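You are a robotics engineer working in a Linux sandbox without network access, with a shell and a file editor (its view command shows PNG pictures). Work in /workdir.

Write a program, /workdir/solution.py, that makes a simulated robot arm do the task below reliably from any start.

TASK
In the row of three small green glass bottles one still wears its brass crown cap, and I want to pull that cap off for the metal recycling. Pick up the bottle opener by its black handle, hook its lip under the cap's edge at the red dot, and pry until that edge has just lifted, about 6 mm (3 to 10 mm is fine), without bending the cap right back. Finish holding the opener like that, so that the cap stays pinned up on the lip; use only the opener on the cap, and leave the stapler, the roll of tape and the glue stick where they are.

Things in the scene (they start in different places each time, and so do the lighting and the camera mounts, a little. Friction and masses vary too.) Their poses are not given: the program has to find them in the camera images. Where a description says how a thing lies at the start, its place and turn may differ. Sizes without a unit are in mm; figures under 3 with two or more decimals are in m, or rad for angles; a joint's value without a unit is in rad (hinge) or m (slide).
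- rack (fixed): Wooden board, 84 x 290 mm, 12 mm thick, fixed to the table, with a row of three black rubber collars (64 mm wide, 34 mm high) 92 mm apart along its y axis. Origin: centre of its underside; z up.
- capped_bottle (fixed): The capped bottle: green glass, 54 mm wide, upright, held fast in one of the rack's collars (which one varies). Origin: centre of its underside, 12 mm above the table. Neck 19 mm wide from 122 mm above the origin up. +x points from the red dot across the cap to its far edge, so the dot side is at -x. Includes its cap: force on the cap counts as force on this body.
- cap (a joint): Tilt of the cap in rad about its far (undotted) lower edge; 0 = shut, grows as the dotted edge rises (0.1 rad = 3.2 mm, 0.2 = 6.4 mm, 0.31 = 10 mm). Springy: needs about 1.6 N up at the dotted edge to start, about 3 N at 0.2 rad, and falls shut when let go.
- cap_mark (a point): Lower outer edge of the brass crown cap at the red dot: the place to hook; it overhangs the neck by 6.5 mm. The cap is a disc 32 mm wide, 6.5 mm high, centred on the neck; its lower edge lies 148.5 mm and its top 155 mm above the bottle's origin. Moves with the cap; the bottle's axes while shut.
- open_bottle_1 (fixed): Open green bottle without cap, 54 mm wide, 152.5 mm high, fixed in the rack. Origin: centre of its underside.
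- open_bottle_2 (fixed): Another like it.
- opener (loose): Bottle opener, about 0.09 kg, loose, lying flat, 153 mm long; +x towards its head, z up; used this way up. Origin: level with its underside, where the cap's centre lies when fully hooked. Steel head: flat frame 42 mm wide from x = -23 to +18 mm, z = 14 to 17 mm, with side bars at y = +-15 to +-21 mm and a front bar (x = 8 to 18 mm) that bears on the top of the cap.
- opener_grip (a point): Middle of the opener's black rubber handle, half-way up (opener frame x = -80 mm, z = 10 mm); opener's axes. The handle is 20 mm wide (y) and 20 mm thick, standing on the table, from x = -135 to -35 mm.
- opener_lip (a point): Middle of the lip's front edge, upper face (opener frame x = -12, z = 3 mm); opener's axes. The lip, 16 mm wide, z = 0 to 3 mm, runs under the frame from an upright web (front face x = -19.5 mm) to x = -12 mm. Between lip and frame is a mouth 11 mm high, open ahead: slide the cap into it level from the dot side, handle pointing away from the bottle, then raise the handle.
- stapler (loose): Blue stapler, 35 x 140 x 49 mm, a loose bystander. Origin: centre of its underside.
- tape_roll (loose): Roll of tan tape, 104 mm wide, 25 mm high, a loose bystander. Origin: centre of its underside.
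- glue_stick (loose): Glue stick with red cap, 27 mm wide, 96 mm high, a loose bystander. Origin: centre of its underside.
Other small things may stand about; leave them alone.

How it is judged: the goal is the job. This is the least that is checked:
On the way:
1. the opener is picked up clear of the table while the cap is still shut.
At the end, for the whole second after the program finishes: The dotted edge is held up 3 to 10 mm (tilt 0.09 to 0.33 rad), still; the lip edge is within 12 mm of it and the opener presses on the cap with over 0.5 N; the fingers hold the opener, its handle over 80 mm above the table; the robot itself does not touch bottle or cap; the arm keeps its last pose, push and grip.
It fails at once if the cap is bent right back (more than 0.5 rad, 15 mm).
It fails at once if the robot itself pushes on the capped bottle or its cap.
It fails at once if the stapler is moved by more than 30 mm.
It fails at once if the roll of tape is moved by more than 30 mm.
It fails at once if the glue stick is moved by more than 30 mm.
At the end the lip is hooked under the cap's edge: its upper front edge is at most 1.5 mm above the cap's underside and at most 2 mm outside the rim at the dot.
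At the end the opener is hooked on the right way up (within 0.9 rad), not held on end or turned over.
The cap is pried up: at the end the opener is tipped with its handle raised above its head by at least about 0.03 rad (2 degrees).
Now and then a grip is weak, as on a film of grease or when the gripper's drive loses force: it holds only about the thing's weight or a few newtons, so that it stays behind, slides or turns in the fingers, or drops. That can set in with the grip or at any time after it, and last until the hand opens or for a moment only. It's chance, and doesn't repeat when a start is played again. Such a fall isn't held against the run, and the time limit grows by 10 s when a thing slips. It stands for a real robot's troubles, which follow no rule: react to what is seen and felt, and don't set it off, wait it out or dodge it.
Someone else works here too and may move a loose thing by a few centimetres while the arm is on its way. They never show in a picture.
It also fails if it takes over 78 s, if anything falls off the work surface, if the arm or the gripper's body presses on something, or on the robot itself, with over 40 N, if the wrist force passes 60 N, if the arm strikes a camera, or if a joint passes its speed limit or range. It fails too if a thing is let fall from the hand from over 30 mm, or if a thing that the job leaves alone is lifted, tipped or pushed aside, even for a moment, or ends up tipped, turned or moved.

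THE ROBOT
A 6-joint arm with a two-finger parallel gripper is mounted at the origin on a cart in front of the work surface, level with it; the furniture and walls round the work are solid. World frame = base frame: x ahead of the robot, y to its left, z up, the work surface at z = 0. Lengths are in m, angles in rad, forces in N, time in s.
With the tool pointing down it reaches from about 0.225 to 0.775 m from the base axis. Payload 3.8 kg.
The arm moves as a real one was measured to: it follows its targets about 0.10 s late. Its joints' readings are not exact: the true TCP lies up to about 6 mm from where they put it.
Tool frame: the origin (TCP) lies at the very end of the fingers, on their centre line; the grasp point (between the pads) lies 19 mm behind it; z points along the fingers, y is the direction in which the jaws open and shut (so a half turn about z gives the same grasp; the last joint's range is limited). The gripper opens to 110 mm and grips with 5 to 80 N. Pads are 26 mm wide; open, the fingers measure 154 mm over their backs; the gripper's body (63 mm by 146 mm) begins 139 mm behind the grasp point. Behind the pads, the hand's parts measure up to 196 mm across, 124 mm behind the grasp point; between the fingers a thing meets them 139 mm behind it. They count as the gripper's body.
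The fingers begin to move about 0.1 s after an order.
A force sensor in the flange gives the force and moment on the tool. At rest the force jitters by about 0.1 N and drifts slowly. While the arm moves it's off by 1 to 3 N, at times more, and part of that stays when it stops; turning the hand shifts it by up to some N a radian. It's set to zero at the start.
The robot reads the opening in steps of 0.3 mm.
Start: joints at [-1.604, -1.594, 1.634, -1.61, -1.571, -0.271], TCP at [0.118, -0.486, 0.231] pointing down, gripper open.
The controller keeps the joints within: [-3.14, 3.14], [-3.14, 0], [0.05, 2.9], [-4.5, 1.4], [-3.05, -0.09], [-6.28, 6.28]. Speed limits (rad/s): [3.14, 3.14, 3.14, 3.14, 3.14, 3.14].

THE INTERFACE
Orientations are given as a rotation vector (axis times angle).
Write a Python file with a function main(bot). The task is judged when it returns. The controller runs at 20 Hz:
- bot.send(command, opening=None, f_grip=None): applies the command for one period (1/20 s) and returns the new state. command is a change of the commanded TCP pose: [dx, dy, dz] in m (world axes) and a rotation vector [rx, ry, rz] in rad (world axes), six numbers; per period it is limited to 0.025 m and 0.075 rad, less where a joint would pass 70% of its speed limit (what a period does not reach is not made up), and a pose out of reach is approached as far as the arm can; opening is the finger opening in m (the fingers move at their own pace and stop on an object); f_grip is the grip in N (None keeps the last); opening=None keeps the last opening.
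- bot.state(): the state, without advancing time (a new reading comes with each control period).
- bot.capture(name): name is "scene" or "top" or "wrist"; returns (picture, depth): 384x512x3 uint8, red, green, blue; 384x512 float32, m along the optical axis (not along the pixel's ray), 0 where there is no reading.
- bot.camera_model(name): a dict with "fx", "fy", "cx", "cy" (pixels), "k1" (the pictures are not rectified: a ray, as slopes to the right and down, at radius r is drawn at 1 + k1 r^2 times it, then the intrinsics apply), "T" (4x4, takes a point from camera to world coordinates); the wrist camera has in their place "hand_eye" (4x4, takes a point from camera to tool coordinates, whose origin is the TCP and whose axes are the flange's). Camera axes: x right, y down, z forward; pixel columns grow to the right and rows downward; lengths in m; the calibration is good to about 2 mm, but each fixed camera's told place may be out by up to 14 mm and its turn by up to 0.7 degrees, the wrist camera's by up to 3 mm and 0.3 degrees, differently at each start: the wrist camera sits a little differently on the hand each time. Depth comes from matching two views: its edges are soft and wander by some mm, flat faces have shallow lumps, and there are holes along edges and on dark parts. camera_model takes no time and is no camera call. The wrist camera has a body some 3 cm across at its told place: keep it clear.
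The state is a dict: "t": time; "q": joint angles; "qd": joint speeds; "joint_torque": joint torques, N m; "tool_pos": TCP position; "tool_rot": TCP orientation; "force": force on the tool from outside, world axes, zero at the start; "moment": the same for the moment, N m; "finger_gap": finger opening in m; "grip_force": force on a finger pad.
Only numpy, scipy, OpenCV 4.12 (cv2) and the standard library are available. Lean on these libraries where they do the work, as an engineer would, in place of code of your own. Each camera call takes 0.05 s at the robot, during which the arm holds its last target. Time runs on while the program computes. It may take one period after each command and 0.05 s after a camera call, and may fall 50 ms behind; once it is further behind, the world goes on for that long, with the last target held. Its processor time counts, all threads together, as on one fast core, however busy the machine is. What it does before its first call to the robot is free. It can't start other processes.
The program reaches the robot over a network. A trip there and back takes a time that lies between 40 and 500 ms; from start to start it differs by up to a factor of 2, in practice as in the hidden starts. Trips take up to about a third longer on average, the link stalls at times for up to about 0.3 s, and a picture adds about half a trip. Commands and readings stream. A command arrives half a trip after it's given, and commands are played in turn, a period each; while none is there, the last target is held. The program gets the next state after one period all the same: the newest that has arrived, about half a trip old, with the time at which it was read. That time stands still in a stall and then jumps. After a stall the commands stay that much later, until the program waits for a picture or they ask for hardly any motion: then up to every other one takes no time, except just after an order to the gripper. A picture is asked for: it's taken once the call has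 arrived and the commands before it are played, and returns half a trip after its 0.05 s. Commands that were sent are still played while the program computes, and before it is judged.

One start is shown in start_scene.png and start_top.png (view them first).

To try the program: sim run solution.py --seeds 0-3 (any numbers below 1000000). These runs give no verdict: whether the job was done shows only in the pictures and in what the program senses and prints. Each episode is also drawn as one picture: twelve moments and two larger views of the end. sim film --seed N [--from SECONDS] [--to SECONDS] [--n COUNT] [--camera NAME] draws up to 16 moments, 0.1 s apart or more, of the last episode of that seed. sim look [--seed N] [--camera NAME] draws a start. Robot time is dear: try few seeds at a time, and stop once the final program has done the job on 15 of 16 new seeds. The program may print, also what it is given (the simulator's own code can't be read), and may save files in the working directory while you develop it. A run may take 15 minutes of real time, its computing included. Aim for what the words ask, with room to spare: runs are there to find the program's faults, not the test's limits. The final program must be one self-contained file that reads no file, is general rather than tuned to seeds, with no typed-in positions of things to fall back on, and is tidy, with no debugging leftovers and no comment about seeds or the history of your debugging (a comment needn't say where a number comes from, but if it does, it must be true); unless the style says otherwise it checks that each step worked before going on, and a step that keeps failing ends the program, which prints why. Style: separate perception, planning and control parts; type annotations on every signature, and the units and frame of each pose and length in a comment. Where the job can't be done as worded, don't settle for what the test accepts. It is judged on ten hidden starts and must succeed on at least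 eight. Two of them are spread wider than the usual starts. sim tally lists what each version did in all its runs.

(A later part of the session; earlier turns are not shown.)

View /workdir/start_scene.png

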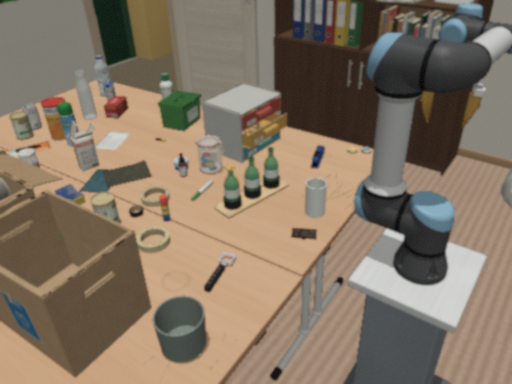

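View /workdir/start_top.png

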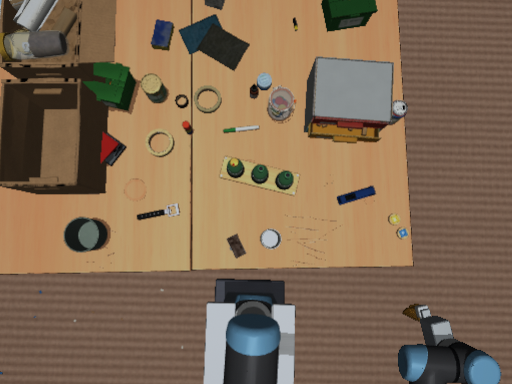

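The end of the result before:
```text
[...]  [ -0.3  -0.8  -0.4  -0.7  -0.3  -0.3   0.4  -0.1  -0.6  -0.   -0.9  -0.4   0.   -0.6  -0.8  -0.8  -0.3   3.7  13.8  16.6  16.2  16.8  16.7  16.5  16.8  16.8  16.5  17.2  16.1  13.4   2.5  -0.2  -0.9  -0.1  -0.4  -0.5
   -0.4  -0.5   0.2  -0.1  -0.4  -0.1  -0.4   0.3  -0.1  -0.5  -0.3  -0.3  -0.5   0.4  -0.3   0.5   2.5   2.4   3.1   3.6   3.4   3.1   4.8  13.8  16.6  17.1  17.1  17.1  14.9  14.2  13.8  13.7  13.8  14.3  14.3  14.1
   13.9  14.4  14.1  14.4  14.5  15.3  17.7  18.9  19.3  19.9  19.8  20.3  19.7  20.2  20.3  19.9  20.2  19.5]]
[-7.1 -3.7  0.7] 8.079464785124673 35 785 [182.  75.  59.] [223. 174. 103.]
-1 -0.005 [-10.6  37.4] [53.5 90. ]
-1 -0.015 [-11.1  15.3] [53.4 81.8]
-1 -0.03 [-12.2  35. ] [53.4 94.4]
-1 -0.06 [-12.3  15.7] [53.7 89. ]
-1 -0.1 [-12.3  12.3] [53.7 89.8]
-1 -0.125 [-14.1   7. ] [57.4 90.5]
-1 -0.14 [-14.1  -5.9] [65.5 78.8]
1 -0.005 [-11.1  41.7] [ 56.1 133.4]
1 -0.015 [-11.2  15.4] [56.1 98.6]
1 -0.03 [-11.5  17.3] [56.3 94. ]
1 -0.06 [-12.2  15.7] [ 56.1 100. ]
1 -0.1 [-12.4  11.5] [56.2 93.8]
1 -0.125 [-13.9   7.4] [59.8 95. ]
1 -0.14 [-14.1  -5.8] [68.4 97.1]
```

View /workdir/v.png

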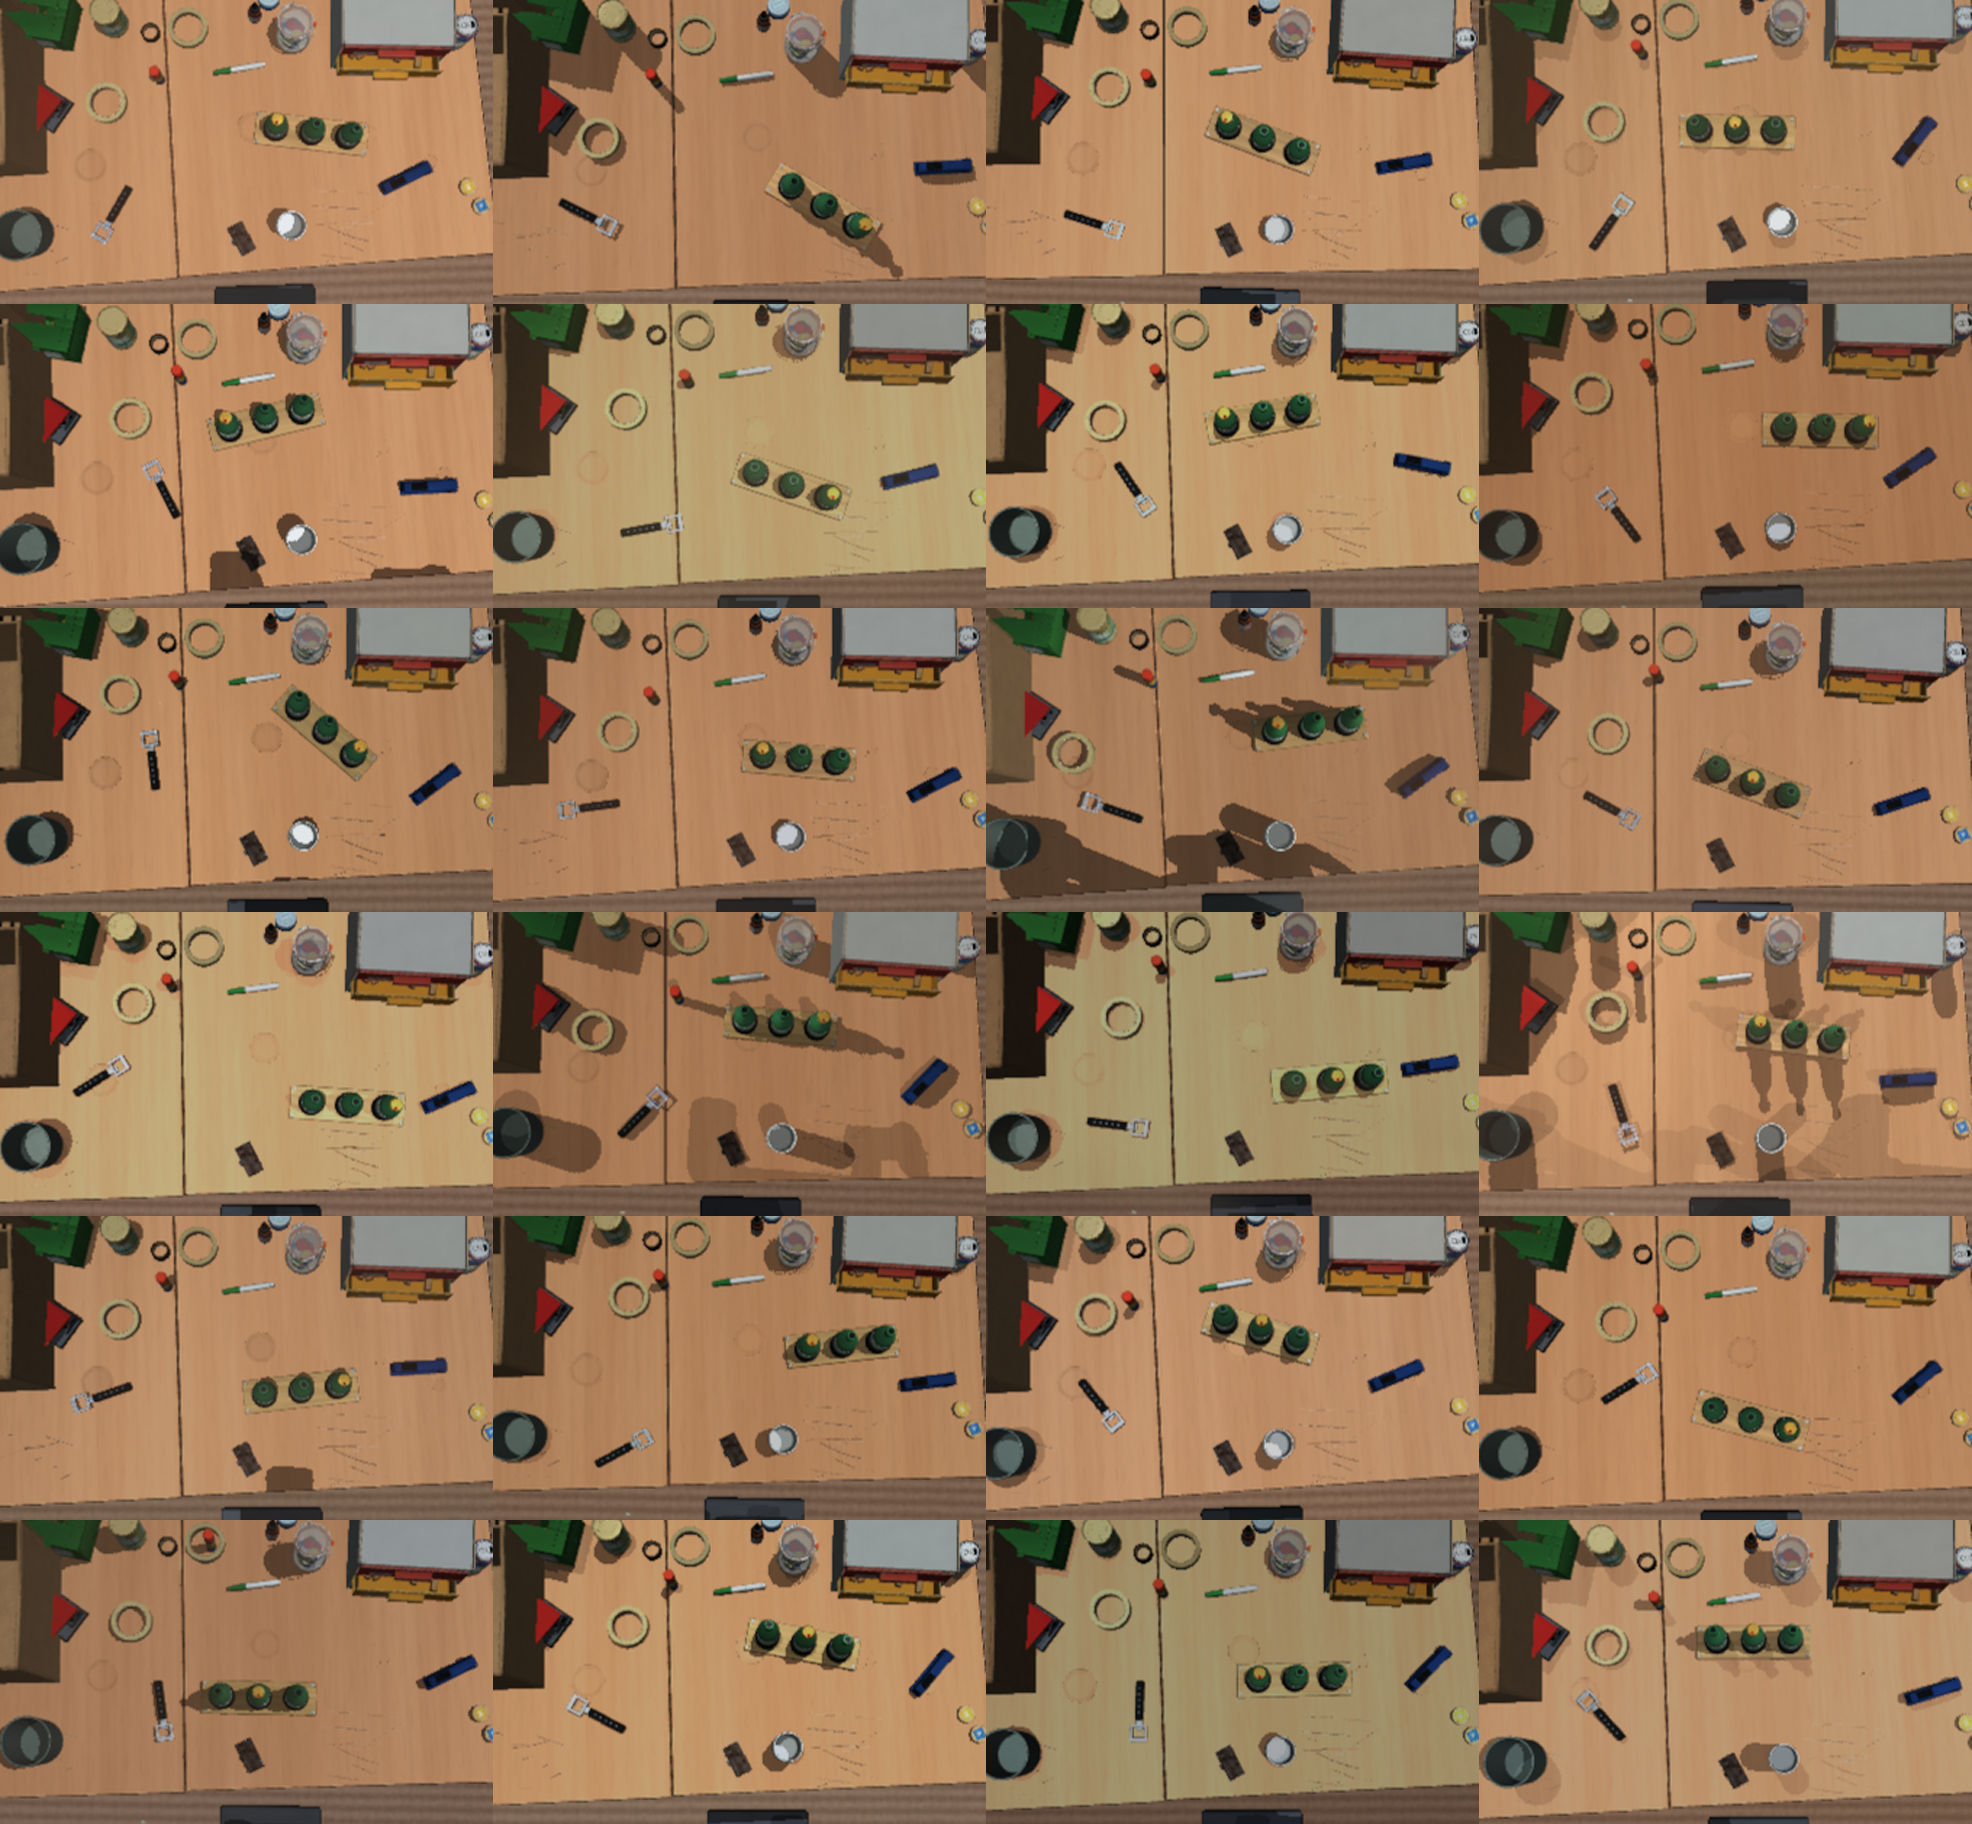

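```bash
cd /workdir; cat > solution.py <<'E'
"""Pick up the bottle opener, hook it under the crown cap at the red dot and pry the edge up.

Units are m, rad, N and s. A pose is a 4x4 matrix; "A in B" takes points from frame A to frame B.
Frames:
  world   the robot's base; z up, the table at z = 0.
  tool    origin at the finger tips; z along the fingers, y across the jaws.
  opener  origin level with its underside, where the hooked cap's centre lies; x to the head, z up.
  cap     origin at the centre of the shut cap's underside; x from the red dot to the hinge, z up.

The wrist camera looks down on the held opener's head and, through it, on the cap. Both are measured
in the same picture before each move, so errors of the arm and of the camera mount cancel.
"""
from __future__ import annotations

from dataclasses import dataclass
from typing import Any, Callable, Iterator, Sequence

import cv2
import numpy as np
from numpy.linalg import inv, norm
from scipy import ndimage
from scipy.optimize import least_squares
from scipy.spatial.transform import Rotation

Array = np.ndarray
Pose = np.ndarray
Box = tuple[float, float, float, float, float, float]  # x, y and z ranges, m

# ======================================================================================================
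# Geometry
# ======================================================================================================

# The opener's parts: m, opener frame.
HANDLE: Box = (-0.135, -0.035, -0.010, 0.010, 0.0, 0.020)
SHANK: Box = (-0.035, -0.023, -0.008, 0.008, 0.006, 0.014)
FRAME: tuple[Box, ...] = (
    (0.008, 0.018, -0.021, 0.021, 0.014, 0.017),
    (-0.023, -0.018, -0.021, 0.021, 0.014, 0.017),
    (-0.023, 0.018, 0.015, 0.021, 0.014, 0.017),
    (-0.023, 0.018, -0.021, -0.015, 0.014, 0.017),
)
LIP: Box = (-0.023, -0.012, -0.008, 0.008, 0.0, 0.003)
LIP_TOP, BAR_UNDERSIDE, FRAME_TOP = 0.003, 0.014, 0.017  # m, z in the opener frame

CAP_RADIUS, CAP_THICKNESS = 0.016, 0.0065  # m
CAP_TOP = 0.167  # m above the table, cap shut
REACH = (0.225, 0.775)  # m from the base axis, tool pointing down


class StepFailed(Exception):
    """A step did not work; the message says why."""


class Slipped(StepFailed):
    """The opener has moved in the fingers or left them, or the grip has gone weak."""


def make_pose(xyz: Sequence[float] = (0, 0, 0), rotvec: Sequence[float] = (0, 0, 0)) -> Pose:
    """Pose from a position (m) and a rotation vector (rad), both in the parent frame."""
    pose = np.eye(4)
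    pose[:3, :3] = Rotation.from_rotvec(rotvec).as_matrix()
    pose[:3, 3] = xyz
    return pose


def apply(pose: Pose, points: Array) -> Array:
    """Points (..., 3; m) taken from the pose's own frame to its parent frame."""
    return np.asarray(points) @ pose[:3, :3].T + pose[:3, 3]


def turn_between(start: Pose, end: Pose) -> Array:
    """Rotation vector (rad, parent frame) that turns one pose into the other."""
    return Rotation.from_matrix(end[:3, :3] @ start[:3, :3].T).as_rotvec()


def heading(pose: Pose) -> float:
    """Direction of the pose's x axis about the parent frame's z axis, rad."""
    return float(np.arctan2(pose[1, 0], pose[0, 0]))


def levelled(pose: Pose) -> Pose:
    """The pose (world) with its z axis set upright."""
    return make_pose(pose[:3, 3], (0, 0, heading(pose)))


def wrap(angle: float) -> float:
    """The angle (rad) brought into -pi..pi."""
    return (angle + np.pi) % (2 * np.pi) - np.pi


def inside(points: Array, box: Box, margin: float = 0.0) -> Array:
    """Which points (..., 2 or 3; m, the box's frame) lie in the box grown by the margin (m)."""
    count = points.shape[-1]
    low, high = np.array(box[0::2][:count]), np.array(box[1::2][:count])
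    return np.all((points >= low - margin) & (points <= high + margin), axis=-1)


def plane_grid(xs: Array, ys: Array, z: float) -> Array:
    """Points (len(xs), len(ys), 3; m) of a grid at height z."""
    x, y = np.meshgrid(xs, ys, indexing="ij")
    return np.stack([x, y, np.full_like(x, z)], axis=-1)


def tilted_cap(tilt: float) -> Pose:
    """The cap opened by tilt (rad) about its hinge, in the cap frame."""
    return make_pose((CAP_RADIUS, 0, 0), (0, tilt, 0)) @ make_pose((-CAP_RADIUS, 0, 0))


# ======================================================================================================
# Perception
# ======================================================================================================

class View:
    """A colour and depth picture, with the poses (world) of the camera and the tool when it was taken."""

    def __init__(self, rgb: Array, depth: Array, model: dict[str, Any], tool: Pose) -> None:
        self.rgb = rgb.astype(np.float32)
        self.depth = np.where(depth > 0, depth, np.nan).astype(np.float32)  # m along the optical axis
        self.tool = tool
        self.camera = tool @ model["hand_eye"] if "hand_eye" in model else np.asarray(model["T"])
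        self._focal = np.array([model["fx"], model["fy"]])
        self._centre = np.array([model["cx"], model["cy"]])
        self._k1 = model["k1"]

    def pixels(self, points: Array) -> Array:
        """Pixels (column, row) at which points (m, world) are drawn."""
        local = apply(inv(self.camera), points)
        slope = local[..., :2] / local[..., 2:]
        return slope * (1 + self._k1 * np.sum(slope ** 2, -1, keepdims=True)) * self._focal + self._centre

    def colours(self, grid: Array) -> Array:
        """Colours seen towards a grid of points (m, world); NaN outside the picture."""
        return cv2.remap(self.rgb, self.pixels(grid).astype(np.float32), None, cv2.INTER_LINEAR,
                         borderValue=(np.nan,) * 3)

    def surface(self, grid: Array) -> Array:
        """Surface points (m, world) seen towards a grid of points (m, world); NaN without a reading."""
        depth = cv2.remap(self.depth, self.pixels(grid).astype(np.float32), None, cv2.INTER_NEAREST,
                          borderValue=np.nan)
        local = apply(inv(self.camera), grid)
        return apply(self.camera, local * (depth / local[..., 2])[..., None])

    def cloud(self, stride: int) -> Array:
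        """Points (n, 3; m, world) of every stride-th pixel, without those smeared along depth edges."""
        filled = np.nan_to_num(self.depth)
        smooth = cv2.morphologyEx(filled, cv2.MORPH_GRADIENT, np.ones((3, 3))) < 0.025 * filled
        rows, columns = (stride * index for index in np.nonzero(smooth[::stride, ::stride]))
        drawn = (np.column_stack([columns, rows]) - self._centre) / self._focal
        slope = drawn / (1 + self._k1 * np.sum(drawn ** 2, -1, keepdims=True))
        return apply(self.camera, np.column_stack([slope, np.ones(len(rows))]) * filled[rows, columns, None])


def fit_plane(points: Array, tolerance: float) -> Array:
    """(a, b, c) of z = a x + b y + c through points (n, 3; m); outliers beyond tolerance (m) fade out."""
    design = np.column_stack([points[:, :2], np.ones(len(points))])
    plane = np.array([0.0, 0.0, np.median(points[:, 2])])
    for scale in (8, 4, 2, 1, 1):
        weight = 1 / (1 + ((points[:, 2] - design @ plane) / (scale * tolerance)) ** 2)
        plane = np.linalg.lstsq(design * weight[:, None], points[:, 2] * weight, rcond=None)[0]
    return plane


def plane_pose(plane: Array) -> Pose:
    """The small lift and turn that take z = 0 to the plane (a, b, c), in the plane's frame."""
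    return make_pose((0, 0, plane[2]), (np.arctan(plane[1]), -np.arctan(plane[0]), 0))


def table_below(view: View, point: Array) -> Pose:
    """Frame (world) on the table as this picture sees it, with the point (m, world) on its z axis."""
    points = view.cloud(4) - (point[0], point[1], 0)
    points = points[(np.abs(points[:, 2]) < 0.015) & (norm(points[:, :2], axis=1) < 0.35)]
    if len(points) < 200:
        raise StepFailed("the table is not in view")
    table = make_pose((point[0], point[1], 0)) @ plane_pose(fit_plane(points, 0.001))
    return table @ make_pose((*apply(inv(table), point)[:2], 0))


def work_area(z: float, step: float) -> tuple[Array, Array]:
    """Grid (m, world) at height z over the ground ahead of the robot, and which points are near reach."""
    grid = plane_grid(np.arange(0.15, 0.9, step), np.arange(-0.75, 0.75, step), z)
    radius = norm(grid[..., :2], axis=-1)
    return grid, (radius > REACH[0]) & (radius < REACH[1] + 0.04)


def spot_caps(view: View) -> list[Array]:
    """Likely places (m, world) of the cap's top, best first: brass, bottle-high and amid green."""
    grid, reachable = work_area(CAP_TOP, 0.003)
    red, green, blue = np.moveaxis(np.nan_to_num(view.colours(grid)) + 1, -1, 0)
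    high = np.abs(view.surface(grid)[..., 2] - CAP_TOP) < 0.06
    brass = (red > 1.5 * blue) & (green > 1.3 * blue) & (red > 0.85 * green) & (red > 70)
    glass = (green > 1.15 * red) & (green > blue)
    score = (cv2.blur(np.float32(brass), (7, 7)) * cv2.blur(np.float32(high), (7, 7))
             * cv2.blur(np.float32(glass), (21, 21)) * reachable)
    peaks = (score == ndimage.maximum_filter(score, 21)) & (score > 0.005)
    return list(grid[peaks][np.argsort(-score[peaks])])


def spot_opener(view: View, near: Array | None = None) -> list[Pose]:
    """Likely poses (world) of the lying opener, best first: a black bar that ends in a grey frame.

    The search covers the work area, or only the surroundings of near (m, world).
    """
    step = 0.003  # m
    grid, wanted = work_area(FRAME_TOP, step)
    if near is not None:
        window = ndimage.find_objects(np.uint8(norm(grid[..., :2] - near[:2], axis=-1) < 0.2))[0]
        grid, wanted = grid[window], wanted[window]
    colours = view.colours(grid) + 1
    on_table = np.abs(view.surface(grid)[..., 2]) < 0.02
    if on_table.sum() < 200:
        return []
    shade = np.nan_to_num(colours / np.nanmedian(colours[on_table], axis=0), nan=1.0)  # the table is 1
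    black = np.float32(np.clip((0.55 - shade[..., 0]) / 0.25, 0, 1))
    grey = np.float32(np.clip((shade[..., 2] / shade[..., 0] - 1.1) / 0.3, 0, 1) * (shade[..., 2] > 0.45))

    middle = make_pose(((HANDLE[0] + HANDLE[1]) / 2, 0, 0))  # handle's middle in the opener frame
    offsets = plane_grid(*[step * np.arange(-38, 39)] * 2, 0.0)
    turns = np.arange(0, 2 * np.pi, np.pi / 18)
    scores = []
    for turn in turns:
        local = apply(middle @ make_pose(rotvec=(0, 0, -turn)), offsets)[..., :2]
        score = np.zeros_like(black)
        for feature, parts, weight in ((black, (HANDLE,), 1.0), (grey, (SHANK, *FRAME), 0.7)):
            body = np.any([inside(local, part) for part in parts], axis=0)
            around = np.any([inside(local, part, 0.012) for part in parts], axis=0) & ~body
            score += weight * cv2.filter2D(feature, -1, np.float32(body / body.sum() - around / around.sum()))
        scores.append(score)
    best, best_turn = np.max(scores, axis=0) * wanted, turns[np.argmax(scores, axis=0)]
    peaks = np.argwhere((best == ndimage.maximum_filter(best, 25)) & (best > 0.45))
    return [make_pose((*grid[i, j, :2], 0), (0, 0, best_turn[i, j])) @ inv(middle)
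            for i, j in sorted(peaks, key=lambda peak: -best[tuple(peak)])]


class OpenerModel:
    """The opener's upper faces, for fitting to a wrist picture."""

    STEP = 0.001  # m

    def __init__(self) -> None:
        self.grid = plane_grid(np.arange(-0.1455, 0.03, self.STEP), np.arange(-0.0315, 0.032, self.STEP),
                               FRAME_TOP)  # m, opener frame
        flat = self.grid[..., :2]
        parts = (HANDLE, SHANK, *FRAME)
        self.top = np.max([inside(flat, part) * part[5] for part in parts], axis=0)  # m, opener frame
        self.core = (self.top > 0) & (ndimage.maximum_filter(self.top, 3) == ndimage.minimum_filter(self.top, 3))
        self.head = flat[..., 0] > SHANK[1]

    def fit(self, view: View, guess: Pose) -> Pose | None:
        """The opener's pose (world) near the guess (world), or None if it does not match there."""
        pose = guess
        for slack, blur in ((0.012, 3.0), (0.006, 2.0), (0.003, 1.0)):  # m, grid cells
            local = apply(inv(pose), view.surface(apply(pose, self.grid)))
            rise = local[..., 2] - self.top
            faces = self.core & (np.abs(rise) < 2 * slack)
            if faces.sum() < 200:
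                return None
            pose = pose @ self._outline_shift(local[..., 2], slack, blur)
            local = apply(inv(pose), view.surface(apply(pose, self.grid)))
            rise = local[..., 2] - self.top
            faces = self.core & (np.abs(rise) < 2 * slack)
            if faces.sum() < 200:
                return None
            plane = fit_plane(np.column_stack([local[faces][:, :2], rise[faces]]), 0.001)
            pose = pose @ make_pose((0, 0, FRAME_TOP)) @ plane_pose(plane) @ make_pose((0, 0, -FRAME_TOP))
        return pose if self._matches(view, pose) else None

    def _outline_shift(self, height: Array, slack: float, blur: float) -> Pose:
        """Shift and turn (opener frame) that lay the model's outline on the heights (m) seen."""
        floor = np.where(self.top > 0, self.top, FRAME_TOP) - slack
        solid = np.float32(self.top > 0)
        known = (height < HANDLE[5] + slack) | (np.isnan(height) & self.head)
        seen = cv2.GaussianBlur(np.float32(np.where(known, height > floor, solid)), (0, 0), blur)
        template = cv2.GaussianBlur(solid, (0, 0), blur)
        flat, corner = self.grid[..., :2], self.grid[0, 0, :2]

        def mismatch(shift: Array) -> Array:
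            moved = flat - shift[:2] + shift[2] * flat[..., ::-1] * (1, -1)
            cells = (moved[::2, ::2] - corner) / self.STEP
            return (ndimage.map_coordinates(template, cells.transpose(2, 0, 1), np.float64, order=1)
                    - seen[::2, ::2]).ravel()

        x, y, turn = least_squares(mismatch, np.zeros(3), x_scale=(0.001, 0.001, 0.01), method="lm",
                                   ftol=1e-3).x
        return make_pose((x, y, 0), (0, 0, turn))

    def _matches(self, view: View, pose: Pose) -> bool:
        """Whether the frame and the handle are both seen where the pose (world) puts them."""
        rise = apply(inv(pose), view.surface(apply(pose, self.grid)))[..., 2] - self.top
        close = np.abs(rise) < 0.0025
        return close[self.core & self.head].mean() > 0.6 and close[self.core & ~self.head].mean() > 0.25


def find_dot(view: View, grid: Array, within: Array) -> Array:
    """Centre (m, world) of the red dot on a grid (m, world) laid on the cap's top."""
    red, green, _ = np.moveaxis(view.colours(grid) + 1, -1, 0)
    redness = np.nan_to_num(1 - green / red)
    weight = np.clip((redness - np.median(redness[within]) - 0.1) / 0.2, 0, 1) * within
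    labels, count = ndimage.label(weight > 0)
    if count:
        weight *= labels == 1 + np.argmax(ndimage.sum_labels(weight, labels, np.arange(1, count + 1)))
    if not 1.5e-5 < weight.sum() * norm(grid[1, 0] - grid[0, 0]) ** 2 < 9e-5:  # m^2
        raise StepFailed("the red dot is not to be seen on the cap")
    return np.average(grid.reshape(-1, 3), axis=0, weights=weight.ravel())


def find_shut_cap(view: View, near: Array) -> tuple[Array, Array]:
    """Centres (m, world) of the shut cap's top and of its dot; near (m, world) is a guess of the first."""
    step = 0.0005  # m
    span = np.arange(-0.05, 0.05, step)
    centre = np.array(near, float)
    for tolerance in (0.012, 0.003):  # m
        grid = plane_grid(span, span, 0.0) + centre
        heights = view.surface(grid)[..., 2]
        disc = ndimage.binary_closing(np.abs(heights - centre[2]) < tolerance, iterations=2)
        disc = ndimage.binary_fill_holes(disc)
        room = ndimage.distance_transform_edt(disc)
        seed = np.unravel_index(np.argmax(room), room.shape)
        if not 0.8 * CAP_RADIUS < room[seed] * step < 1.2 * CAP_RADIUS:
            raise StepFailed("no cap-sized disc where the cap should be")
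        distance = norm(grid - grid[seed], axis=-1)
        centre = grid[disc & (distance < 1.2 * CAP_RADIUS)].mean(axis=0)
        centre[2] = np.nanmedian(heights[distance < 0.7 * CAP_RADIUS])
    grid[..., 2] = centre[2]
    return centre, find_dot(view, grid, distance < 0.9 * CAP_RADIUS)


@dataclass
class HookedCap:
    """The cap as seen through the opener's frame."""

    frame: Pose  # cap frame in the world
    tilt: float  # rad, from the height of its top above the table
    slope: float  # rad, the same angle from the slope of its top
    overlap: float  # m that the lip reaches under the rim
    lip_gap: float  # m from the lip up to the rim
    bar_gap: float  # m from the cap's far upper edge up to the front bar


def find_hooked_cap(view: View, opener: Pose, direction: float, dot_offset: float) -> HookedCap:
    """Measure the cap inside the opener (pose in the world).

    direction (rad, world) is the cap frame's heading; dot_offset (m) is the dot's distance from the centre.
    """
    window = plane_grid(np.arange(-0.0165, 0.0065, 0.0005), np.arange(-0.013, 0.0131, 0.0005), 0.0115)
    grid = apply(opener, window)
    points = view.surface(grid)
    level = apply(inv(opener), points)[..., 2]
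    on_cap = (level > LIP_TOP + 0.003) & (level < BAR_UNDERSIDE + 0.0015)
    if on_cap.mean() < 0.4:
        raise StepFailed("the cap is not in the opener's mouth")
    dot = find_dot(view, grid, on_cap | np.isnan(level))

    table = table_below(view, dot)
    axes = table @ make_pose(rotvec=(0, 0, direction))  # on the table below the dot, with the cap's axes
    top = apply(inv(axes), points[on_cap])
    top = top[(norm(top[:, :2] - (dot_offset, 0), axis=1) < 0.8 * CAP_RADIUS) & (norm(top[:, :2], axis=1) > 0.005)]
    if len(top) < 200:
        raise StepFailed("too little of the cap is in view")
    plane = fit_plane(top, 0.001)
    middle = top.mean(axis=0)
    rise = plane @ (middle[0], middle[1], 1) - CAP_TOP
    tilt = float(np.arctan2(rise, dot_offset + CAP_RADIUS - middle[0]))
    dot_x = apply(tilted_cap(tilt), (-dot_offset, 0, CAP_THICKNESS))[0]
    frame = axes @ make_pose((-dot_x, 0, CAP_TOP - CAP_THICKNESS))
    rim, far_edge = apply(inv(opener) @ frame @ tilted_cap(tilt),
                          [(-CAP_RADIUS, 0, 0), (CAP_RADIUS, 0, CAP_THICKNESS)])
    return HookedCap(frame, tilt, float(-np.arctan(plane[0])), LIP[1] - rim[0], rim[2] - LIP_TOP,
                     BAR_UNDERSIDE - far_edge[2])


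def obstacle_points(view: View) -> Array:
    """Points (m, world) of everything in a wrist picture that lies beyond the finger tips."""
    points = view.cloud(2)
    return points[apply(inv(view.tool), points)[:, 2] > 0.01]


# ======================================================================================================
# Planning
# ======================================================================================================

GRIP_X = -0.070  # m, opener frame
GRIP_Z = 0.0045  # m, opener frame: height of the finger tips
TRAVEL_HEIGHT = 0.215  # m, world: finger tips and opener clear the bottles
STAND_OFF = 0.045  # m from the opener's origin to the cap's centre before sliding on
TARGET_TILT = 0.2  # rad: the dotted edge is up by 6.4 mm
MOUTH_SLACK = BAR_UNDERSIDE - LIP_TOP - CAP_THICKNESS  # m
# Pitch (rad) of the opener against the cap at which lip and front bar both touch it.
BITE = float(np.arcsin((BAR_UNDERSIDE - LIP_TOP) / np.hypot(2 * CAP_RADIUS, CAP_THICKNESS))
             - np.arctan2(CAP_THICKNESS, 2 * CAP_RADIUS))


@dataclass
class Grasp:
    """Where and how widely the hand goes round the handle."""

    tool: Pose  # tool in the opener frame
    opening: float  # m


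def tool_over(frame: Pose, x: float, z: float) -> Pose:
    """Tool pose (frame's parent) at x, z (m) of the frame: fingers down, camera on the +x side."""
    return frame @ make_pose((x, 0, z), (0, np.pi, 0))


def hand_boxes(opening: float) -> Iterator[Box]:
    """The room (m, tool frame) that the hand needs at this opening (m), with a margin."""
    half = opening / 2
    for near, far, back in ((0.001, -0.03, 0.016), (-0.03, -0.135, 0.042)):
        yield (-0.017, 0.017, 0.014, half + back, far, near)
        yield (-0.017, 0.017, -half - back, -0.014, far, near)
    yield (-0.025, 0.025, -half - 0.05, half + 0.05, -0.16, -0.135)
    yield (-0.04, 0.04, -0.081, 0.081, -0.4, -0.15)
    yield (-0.1, 0.0, -0.035, 0.035, -0.4, -0.195)


def plan_grasp(opener: Pose, obstacles: Array) -> Grasp:
    """The best grasp of the opener (pose in the world) that keeps clear of the points (m, world)."""
    points = apply(inv(opener), obstacles)
    points = points[(norm(points[:, :2], axis=1) < 0.25) & (points[:, 2] > 0.003)]
    for x in (GRIP_X, GRIP_X + 0.015, GRIP_X - 0.02, GRIP_X - 0.04):
        for z in (GRIP_Z, GRIP_Z + 0.005):
            tool = tool_over(np.eye(4), x, z)
            local = apply(inv(tool), points)
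            for opening in (0.07, 0.05, 0.034):
                if sum(inside(local, box).sum() for box in hand_boxes(opening)) < 4:
                    return Grasp(tool, opening)
    raise StepFailed("there is no room for the hand round the opener's handle")


def level_opener(back: float, up: float = 0.0) -> Pose:
    """The level opener in the cap frame: back and up (m) from having the cap centred in its mouth."""
    return make_pose((-back, 0, up - LIP_TOP - MOUTH_SLACK / 2))


def prying_opener(tilt: float, bite: float) -> Pose:
    """The opener in the cap frame, its lip holding the cap at tilt (rad), pitched by bite (rad) more."""
    return (tilted_cap(tilt) @ make_pose((-CAP_RADIUS, 0, 0), (0, bite, 0))
            @ make_pose((CAP_RADIUS, 0, -LIP_TOP)))


def raised(pose: Pose, height: float) -> Pose:
    """The pose (world) moved straight up, if need be, to the height (m)."""
    return make_pose((0, 0, max(0.0, height - pose[2, 3]))) @ pose


def straight_path(start: Pose, end: Pose, carried: Pose) -> Callable[[float], Pose]:
    """Tool poses (world) over 0..1 that move a carried frame (in the tool) in a straight line."""
    first, last = start @ carried, end @ carried
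    turn, back = turn_between(first, last), inv(carried)

    def at(share: float) -> Pose:
        pose = make_pose(rotvec=share * turn) @ first
        pose[:3, 3] = first[:3, 3] + share * (last[:3, 3] - first[:3, 3])
        return pose @ back

    return at


def swing_path(start: Pose, end: Pose, last_joint: float) -> Callable[[float], Pose]:
    """Tool poses (world) over 0..1 round the base, keeping the last joint (now at last_joint, rad) in range."""
    polar = np.array([(np.hypot(p[0, 3], p[1, 3]), np.arctan2(p[1, 3], p[0, 3]), p[2, 3]) for p in (start, end)])
    swing = polar[1, 1] - polar[0, 1]
    twist = wrap(heading(end) - heading(start) - swing)
    if abs(last_joint - twist) > 5.0:
        twist -= np.copysign(2 * np.pi, twist)
    lean = turn_between(start, make_pose(rotvec=(0, 0, -swing - twist)) @ end)

    def at(share: float) -> Pose:
        radius, azimuth, z = polar[0] + share * (polar[1] - polar[0])
        pose = make_pose(rotvec=(0, 0, share * (swing + twist))) @ make_pose(rotvec=share * lean) @ start
        pose[:3, 3] = radius * np.cos(azimuth), radius * np.sin(azimuth), z
        return pose

    return at


# ======================================================================================================
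# Control
# ======================================================================================================

PERIOD = 0.05  # s
GRIP_FORCE = 60.0  # N
HANDLE_GAP = (0.014, 0.026)  # m: finger openings that mean the handle is held
BUMP_FORCE = 25.0  # N of change during a move that count as a collision


class Arm:
    """Smooth, watched motions and still pictures on top of the robot's streaming interface."""

    def __init__(self, bot: Any) -> None:
        self.bot = bot
        self.state: dict[str, Any] = bot.state()
        self.target = self.pose  # commanded tool pose, world
        self.watch_grip = False

    @property
    def pose(self) -> Pose:
        """The tool's pose (world) as last read."""
        return make_pose(self.state["tool_pos"], self.state["tool_rot"])

    @property
    def holding(self) -> bool:
        """Whether the fingers are shut on something as wide as the handle."""
        return HANDLE_GAP[0] < self.state["finger_gap"] < HANDLE_GAP[1]

    def _send(self, target: Pose, opening: float | None = None) -> None:
        """Command a tool pose (world) and perhaps an opening (m) for one period."""
        command = np.concatenate([target[:3, 3] - self.target[:3, 3], turn_between(self.target, target)])
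        self.state = self.bot.send(command, opening=opening, f_grip=GRIP_FORCE)
        self.target = target
        if self.watch_grip and not self.holding:
            raise Slipped("the opener has left the fingers")
        if self.watch_grip and self.state["grip_force"] < 0.4 * GRIP_FORCE:
            raise Slipped("the grip has lost its force")

    def wait(self, seconds: float) -> None:
        """Hold the pose."""
        for _ in range(round(seconds / PERIOD)):
            self._send(self.target)

    def _follow(self, path: Callable[[float], Pose], speed: float, turn_speed: float) -> None:
        """Run along a path (world) at peak speeds in m/s and rad/s; back off after a collision."""
        samples = [path(share) for share in np.linspace(0, 1, 9)]
        length = sum(norm(b[:3, 3] - a[:3, 3]) for a, b in zip(samples, samples[1:]))
        angle = sum(norm(turn_between(a, b)) for a, b in zip(samples, samples[1:]))
        if length < 1e-5 and angle < 1e-4:
            return
        duration = max(np.pi / 2 * length / speed, np.pi / 2 * angle / turn_speed, 2 * np.sqrt(length), 0.2)
        count = int(np.ceil(duration / PERIOD))
        resting_force = self.state["force"]
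        trail = [self.target]
        for share in 0.5 - 0.5 * np.cos(np.pi * np.arange(1, count + 1) / count):
            trail.append(path(share))
            self._send(trail[-1])
            if norm(self.state["force"] - resting_force) > BUMP_FORCE:
                for pose in trail[:-20:-1]:
                    self._send(pose)
                raise StepFailed("the hand ran into something")

    def move(self, end: Pose, speed: float = 0.3, carried: Pose | None = None) -> None:
        """Move the tool to a pose (world); the carried frame (in the tool) goes straight, at speed (m/s)."""
        self._follow(straight_path(self.target, end, np.eye(4) if carried is None else carried),
                     speed, min(1.2, 10 * speed))

    def travel(self, end: Pose) -> None:
        """Go to a tool pose (world) by way of the travel height."""
        self.move(raised(self.target, TRAVEL_HEIGHT))
        self._follow(swing_path(self.target, raised(end, TRAVEL_HEIGHT), self.state["q"][5]), 0.45, 1.4)
        self.move(end)

    def order_opening(self, opening: float) -> None:
        """Start the fingers towards an opening (m)."""
        self.watch_grip = False
        self._send(self.target, opening)

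    def open_to(self, opening: float) -> None:
        """Move the free fingers to an opening (m)."""
        self.order_opening(opening)
        self._wait_for(lambda: abs(self.state["finger_gap"] - opening) < 0.003, "the fingers do not open")

    def grip(self) -> None:
        """Shut the fingers on the handle, and watch the grip from now on."""
        self.order_opening(0.0)
        self._wait_for(lambda: self.state["grip_force"] > 0.7 * GRIP_FORCE, "the grip does not build up")
        if not self.holding:
            raise StepFailed("the fingers did not shut on the handle")
        self.watch_grip = True

    def _wait_for(self, done: Callable[[], bool], complaint: str) -> None:
        """Hold the pose until the condition is met, for 2.5 s at most."""
        for _ in range(round(2.5 / PERIOD)):
            if done():
                return
            self._send(self.target)
        raise StepFailed(complaint)

    def look(self, camera: str = "wrist") -> View:
        """A picture taken with the arm at rest; later moves start from the pose read with it."""
        for _ in range(6):
            self.wait(0.25)
            rgb, depth = self.bot.capture(camera)
            self.state = self.bot.state()
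            if np.abs(self.state["qd"]).max() < 0.015:
                self.target = self.pose
                return View(rgb, depth, self.bot.camera_model(camera), self.pose)
        raise StepFailed("the arm does not come to rest")


# ======================================================================================================
# The task
# ======================================================================================================

class CapJob:
    """The steps of the job, each checked before the next."""

    def __init__(self, bot: Any) -> None:
        self.arm = Arm(bot)
        self.model = OpenerModel()
        self.cap = np.eye(4)  # cap frame in the world
        self.dot_offsets: list[Array] = []  # m, world: from the dot to the cap's centre, per picture
        self.tall_things = np.zeros((0, 3))  # m, world
        self.in_hand = np.eye(4)  # opener in the tool frame

    def say(self, message: str) -> None:
        print(f"{self.arm.state['t']:5.1f} s  {message}")

    def note_shut_cap(self, view: View, near: Array) -> None:
        centre, dot = find_shut_cap(view, near)
        self.dot_offsets.append(centre - dot)
        x, y, _ = np.mean(self.dot_offsets, axis=0)
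        self.cap = make_pose(centre - (0, 0, CAP_THICKNESS), (0, 0, np.arctan2(y, x)))
        self.say(f"cap {np.round(centre*1e3,1)} dot {np.round((centre-dot)*1e3,1)}")

    def locate_cap(self, overhead: View) -> None:
        for place in spot_caps(overhead)[:3]:
            frame = make_pose(place, (0, 0, np.arctan2(place[1], place[0])))
            self.arm.travel(tool_over(frame, -0.075, 0.06))
            view = self.arm.look()
            try:
                self.note_shut_cap(view, place)
            except StepFailed as error:
                self.say(str(error))
                continue
            points = obstacle_points(view)
            self.tall_things = points[points[:, 2] > 0.1]
            return
        raise StepFailed("the capped bottle was not found")

    def find_lying_opener(self, view: View, guess: Pose) -> Pose:
        for pose in spot_opener(view, apply(guess, (GRIP_X, 0, 0)))[:3]:
            found = self.model.fit(view, pose)
            if found is not None:
                return found
        raise StepFailed("the opener was not found")

    def pick_up(self, guess: Pose) -> None:
        self.arm.order_opening(0.07)
        self.arm.travel(tool_over(levelled(guess), GRIP_X, 0.19))
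        view = self.arm.look()
        opener = self.find_lying_opener(view, guess)
        grasp = plan_grasp(opener, np.vstack([obstacle_points(view), self.tall_things]))
        self.arm.order_opening(grasp.opening)
        self.arm.move(make_pose((0, 0, 0.035)) @ opener @ grasp.tool)
        view = self.arm.look()
        opener = self.model.fit(view, opener)
        self.arm.move(opener @ grasp.tool, 0.1)
        view = self.arm.look()
        opener = self.model.fit(view, opener)
        self.in_hand = inv(view.tool) @ opener
        self.show(view)
        self.arm.grip()
        self.check_hand()
        self.arm.move(make_pose((0, 0, 0.025)) @ self.arm.target, 0.1)
        self.check_hand()

    def show(self, view: View) -> None:
        p = self.in_hand @ make_pose(rotvec=(0, np.pi, 0)); s = self.arm.state
        self.say(f"hand {np.round(p[:3,3]*1e3,2)} {np.round(turn_between(np.eye(4),p),3)} F {s['force'].round(1)} M {s['moment'].round(3)} g {s['finger_gap']:.4f} {s['grip_force']:.1f}")

    def check_hand(self) -> View:
        view = self.arm.look()
        opener = self.model.fit(view, view.tool @ self.in_hand)
        if opener is None:
            raise Slipped("lost")
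        self.in_hand = inv(view.tool) @ opener
        self.show(view)
        return view

    def place_opener(self, pose: Pose, speed: float) -> None:
        self.arm.move(self.cap @ pose @ inv(self.in_hand), speed, self.in_hand)

    def measure(self) -> HookedCap:
        view = self.check_hand()
        h = find_hooked_cap(view, view.tool @ self.in_hand, heading(self.cap), norm(np.mean(self.dot_offsets, axis=0)))
        self.say(f"   tilt {h.tilt:.3f} slope {h.slope:.3f} overlap {h.overlap*1e3:.2f} lip {h.lip_gap*1e3:.2f} bar {h.bar_gap*1e3:.2f} frame {np.round(h.frame[:3,3]*1e3,1)}")
        self.cap = h.frame
        return h

    def hook(self) -> None:
        self.arm.travel(self.cap @ level_opener(STAND_OFF, 0.025) @ inv(self.in_hand))
        self.note_shut_cap(self.check_hand(), apply(self.cap, (0, 0, CAP_THICKNESS)))
        self.place_opener(level_opener(STAND_OFF), 0.1)
        self.note_shut_cap(self.check_hand(), apply(self.cap, (0, 0, CAP_THICKNESS)))
        self.place_opener(level_opener(0.0), 0.05)
        self.measure()

    def pry(self) -> None:
        for tilt, bite in ((0.04, BITE - 0.04), (0.13, BITE - 0.02), (0.2, BITE - 0.02), (0.2, BITE), (0.2, BITE + 0.015), (0.2, BITE + 0.015)):
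            self.place_opener(prying_opener(tilt, bite), 0.03)
            self.measure()
        self.arm.wait(1.0)
        self.measure()


def main(bot: Any) -> None:
    job = CapJob(bot)
    overhead = job.arm.look("top")
    guess = spot_opener(overhead)[0]
    job.locate_cap(overhead)
    job.pick_up(guess)
    job.hook()
    job.pry()
E
cat > dev/rec.py <<'E'

_main = main
class _Rec:
    def __init__(s, bot): s.b=bot; s.shots=[]; s.log=[]
    def state(s): return s.b.state()
    def camera_model(s,n): return s.b.camera_model(n)
    def send(s,c,**k):
        st=s.b.send(c,**k); s.log.append(dict(st,cmd=np.array(c),**k)); return st
    def capture(s,n):
        r=s.b.capture(n); s.shots.append(dict(name=n,rgb=r[0],depth=r[1],m=s.b.camera_model(n),st=s.b.state())); return r
def main(bot):
    import pickle, traceback, zlib
    r=_Rec(bot)
    try: _main(r)
    except Exception: print(traceback.format_exc())
    key='%08x'%zlib.crc32(np.asarray(bot.camera_model('top')['T']).round(5).tobytes())
    print('rec',key)
    pickle.dump((r.shots,r.log),open('/workdir/data/r_%s.pkl'%key,'wb'))
E
cat > dev/t1.py <<'E'
import sys,glob,pickle,time; sys.path.insert(0,'.')
from solution import *
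cv2.setNumThreads(1)
np.set_printoptions(precision=4,suppress=True,linewidth=200)
M=OpenerModel()
for f in sorted(glob.glob('data/g_*')):
    d=pickle.load(open(f,'rb')); v=View(*d['top'],d['top_m'],np.eye(4)); t=time.time()
    print(spot_caps(v),time.time()-t,[(apply(p,(-.085,0,0)),heading(p)) for p in spot_opener(v)],time.time()-t)
for f in sorted(glob.glob('data/e1_*')):
    sh,log=pickle.load(open(f,'rb')); V=[View(s['rgb'],s['depth'],s['m'],s['H']) for s in sh]
    c=spot_caps(V[0])[0]; g=spot_opener(V[0])[0]
    for v in V[1:3]:
        t=time.time(); a,b=find_shut_cap(v,c); print(a,(a-b)*1e3,time.time()-t)
    for v in V[3:]:
        t=time.time(); c=spot_opener(v,apply(g,(-.07,0,0))); t1=time.time(); p=M.fit(v,c[0]); t2=time.time(); gr=plan_grasp(p,obstacle_points(v))
        print(len(c),c[0][:3,3],p[:3,3],turn_between(np.eye(4),p),t1-t,t2-t1,time.time()-t2,gr.opening,gr.tool[:3,3])
E
OMP_NUM_THREADS=1 python3 dev/t1.py
```

```text
[array([ 0.606, -0.228,  0.167]), array([ 0.642, -0.132,  0.167]), array([ 0.645, -0.072,  0.167]), array([ 0.75 , -0.192,  0.167]), array([0.405, 0.618, 0.167])] 0.08211994171142578 [(array([0.486, 0.312, 0.   ]), -0.8726646259971649), (array([ 0.531, -0.342,  0.   ]), -1.396263401595464), (array([ 0.546, -0.402,  0.   ]), 1.7453292519943295), (array([ 0.204, -0.099,  0.   ]), 3.141592653589793), (array([ 0.237, -0.06 ,  0.   ]), 1.5707963267948963), (array([0.438, 0.606, 0.   ]), 1.5707963267948963), (array([0.618, 0.24 , 0.   ]), 2.96705972839036), (array([0.345, 0.609, 0.   ]), 1.5707963267948963), (array([0.408, 0.66 , 0.   ]), -2.0943951023931957), (array([0.555, 0.594, 0.   ]), 1.5707963267948963), (array([0.366, 0.654, 0.   ]), -0.8726646259971649), (array([0.24 , 0.087, 0.   ]), -1.396263401595464), (array([0.36, 0.06, 0.  ]), -2.967059728390361), (array([0.552, 0.174, 0.   ]), 1.7453292519943295), (array([0.48 , 0.198, 0.   ]), 0.6981317007977318)] 1.4894118309020996
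[array([0.483, 0.144, 0.167]), array([ 0.561, -0.027,  0.167]), array([0.531, 0.066, 0.167])] 0.05270266532897949 [(array([0.477, 0.345, 0.   ]), 2.96705972839036), (array([ 0.507, -0.357,  0.   ]), -1.0471975511965974), (array([0.18 , 0.138, 0.   ]), 3.141592653589793), (array([0.414, 0.606, 0.   ]), 1.3962634015954636), (array([0.321, 0.633, 0.   ]), 1.3962634015954636), (array([0.531, 0.615, 0.   ]), 1.5707963267948963), (array([0.318, 0.369, 0.   ]), -0.17453292519943298), (array([0.225, 0.099, 0.   ]), -1.5707963267948968), (array([ 0.225, -0.045,  0.   ]), 1.5707963267948963), (array([0.336, 0.084, 0.   ]), -2.6179938779914944), (array([0.771, 0.147, 0.   ]), -1.5707963267948968), (array([0.228, 0.042, 0.   ]), 1.5707963267948963), (array([0.339, 0.408, 0.   ]), -0.6981317007977322), (array([ 0.561, -0.015,  0.   ]), 2.0943951023931953), (array([ 0.795, -0.168,  0.   ]), -0.17453292519943298), (array([0.411, 0.435, 0.   ]), -1.7453292519943295)] 1.3452332019805908
[array([ 0.63 , -0.063,  0.167]), array([0.651, 0.021, 0.167]), array([ 0.636, -0.138,  0.167]), array([ 0.75 , -0.204,  0.167])] 0.07408452033996582 [(array([0.441, 0.42 , 0.   ]), -1.9198621771937632), (array([ 0.561, -0.426,  0.   ]), -1.2217304763960315), (array([ 0.573, -0.477,  0.   ]), 1.9198621771937623), (array([ 0.234, -0.081,  0.   ]), -1.5707963267948968), (array([0.231, 0.063, 0.   ]), 1.5707963267948963), (array([0.54 , 0.585, 0.   ]), 1.5707963267948963), (array([ 0.234, -0.03 ,  0.   ]), -1.5707963267948968), (array([0.342, 0.051, 0.   ]), -2.6179938779914944), (array([0.579, 0.546, 0.   ]), 3.141592653589793)] 1.3662934303283691
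[array([0.585, 0.021, 0.167]), array([0.585, 0.024, 0.167]), array([ 0.621, -0.165,  0.167]), array([ 0.609, -0.078,  0.167]), array([0.39 , 0.624, 0.167]), array([ 0.783, -0.186,  0.167])] 0.06857037544250488 [(array([0.57 , 0.384, 0.   ]), -0.8726646259971649), (array([ 0.561, -0.351,  0.   ]), -1.396263401595464), (array([ 0.576, -0.405,  0.   ]), 1.7453292519943295), (array([ 0.237, -0.066,  0.   ]), 1.5707963267948963), (array([0.24 , 0.084, 0.   ]), -1.5707963267948968), (array([0.702, 0.339, 0.   ]), -2.967059728390361), (array([0.213, 0.123, 0.   ]), 3.141592653589793), (array([0.348, 0.615, 0.   ]), 1.5707963267948963), (array([0.591, 0.003, 0.   ]), -1.2217304763960315), (array([0.438, 0.603, 0.   ]), 1.3962634015954636), (array([0.636, 0.246, 0.   ]), 1.7453292519943295), (array([0.675, 0.261, 0.   ]), 2.2689280275926285), (array([ 0.237, -0.012,  0.   ]), -1.7453292519943295), (array([0.393, 0.558, 0.   ]), 3.141592653589793), (array([0.585, 0.567, 0.   ]), 0.0), (array([0.357, 0.069, 0.   ]), -2.6179938779914944), (array([0.237, 0.033, 0.   ]), 1.5707963267948963)] 0.9793202877044678
Traceback (most recent call last):
  File "/workdir/dev/t1.py", line 13, in <module>
    t=time.time(); a,b=find_shut_cap(v,c); print(a,(a-b)*1e3,time.time()-t)
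                       ~~~~~~~~~~~~~^^^^^
  File "/workdir/solution.py", line 319, in find_shut_cap
    raise StepFailed("no cap-sized disc where the cap should be")
solution.StepFailed: no cap-sized disc where the cap should be
```

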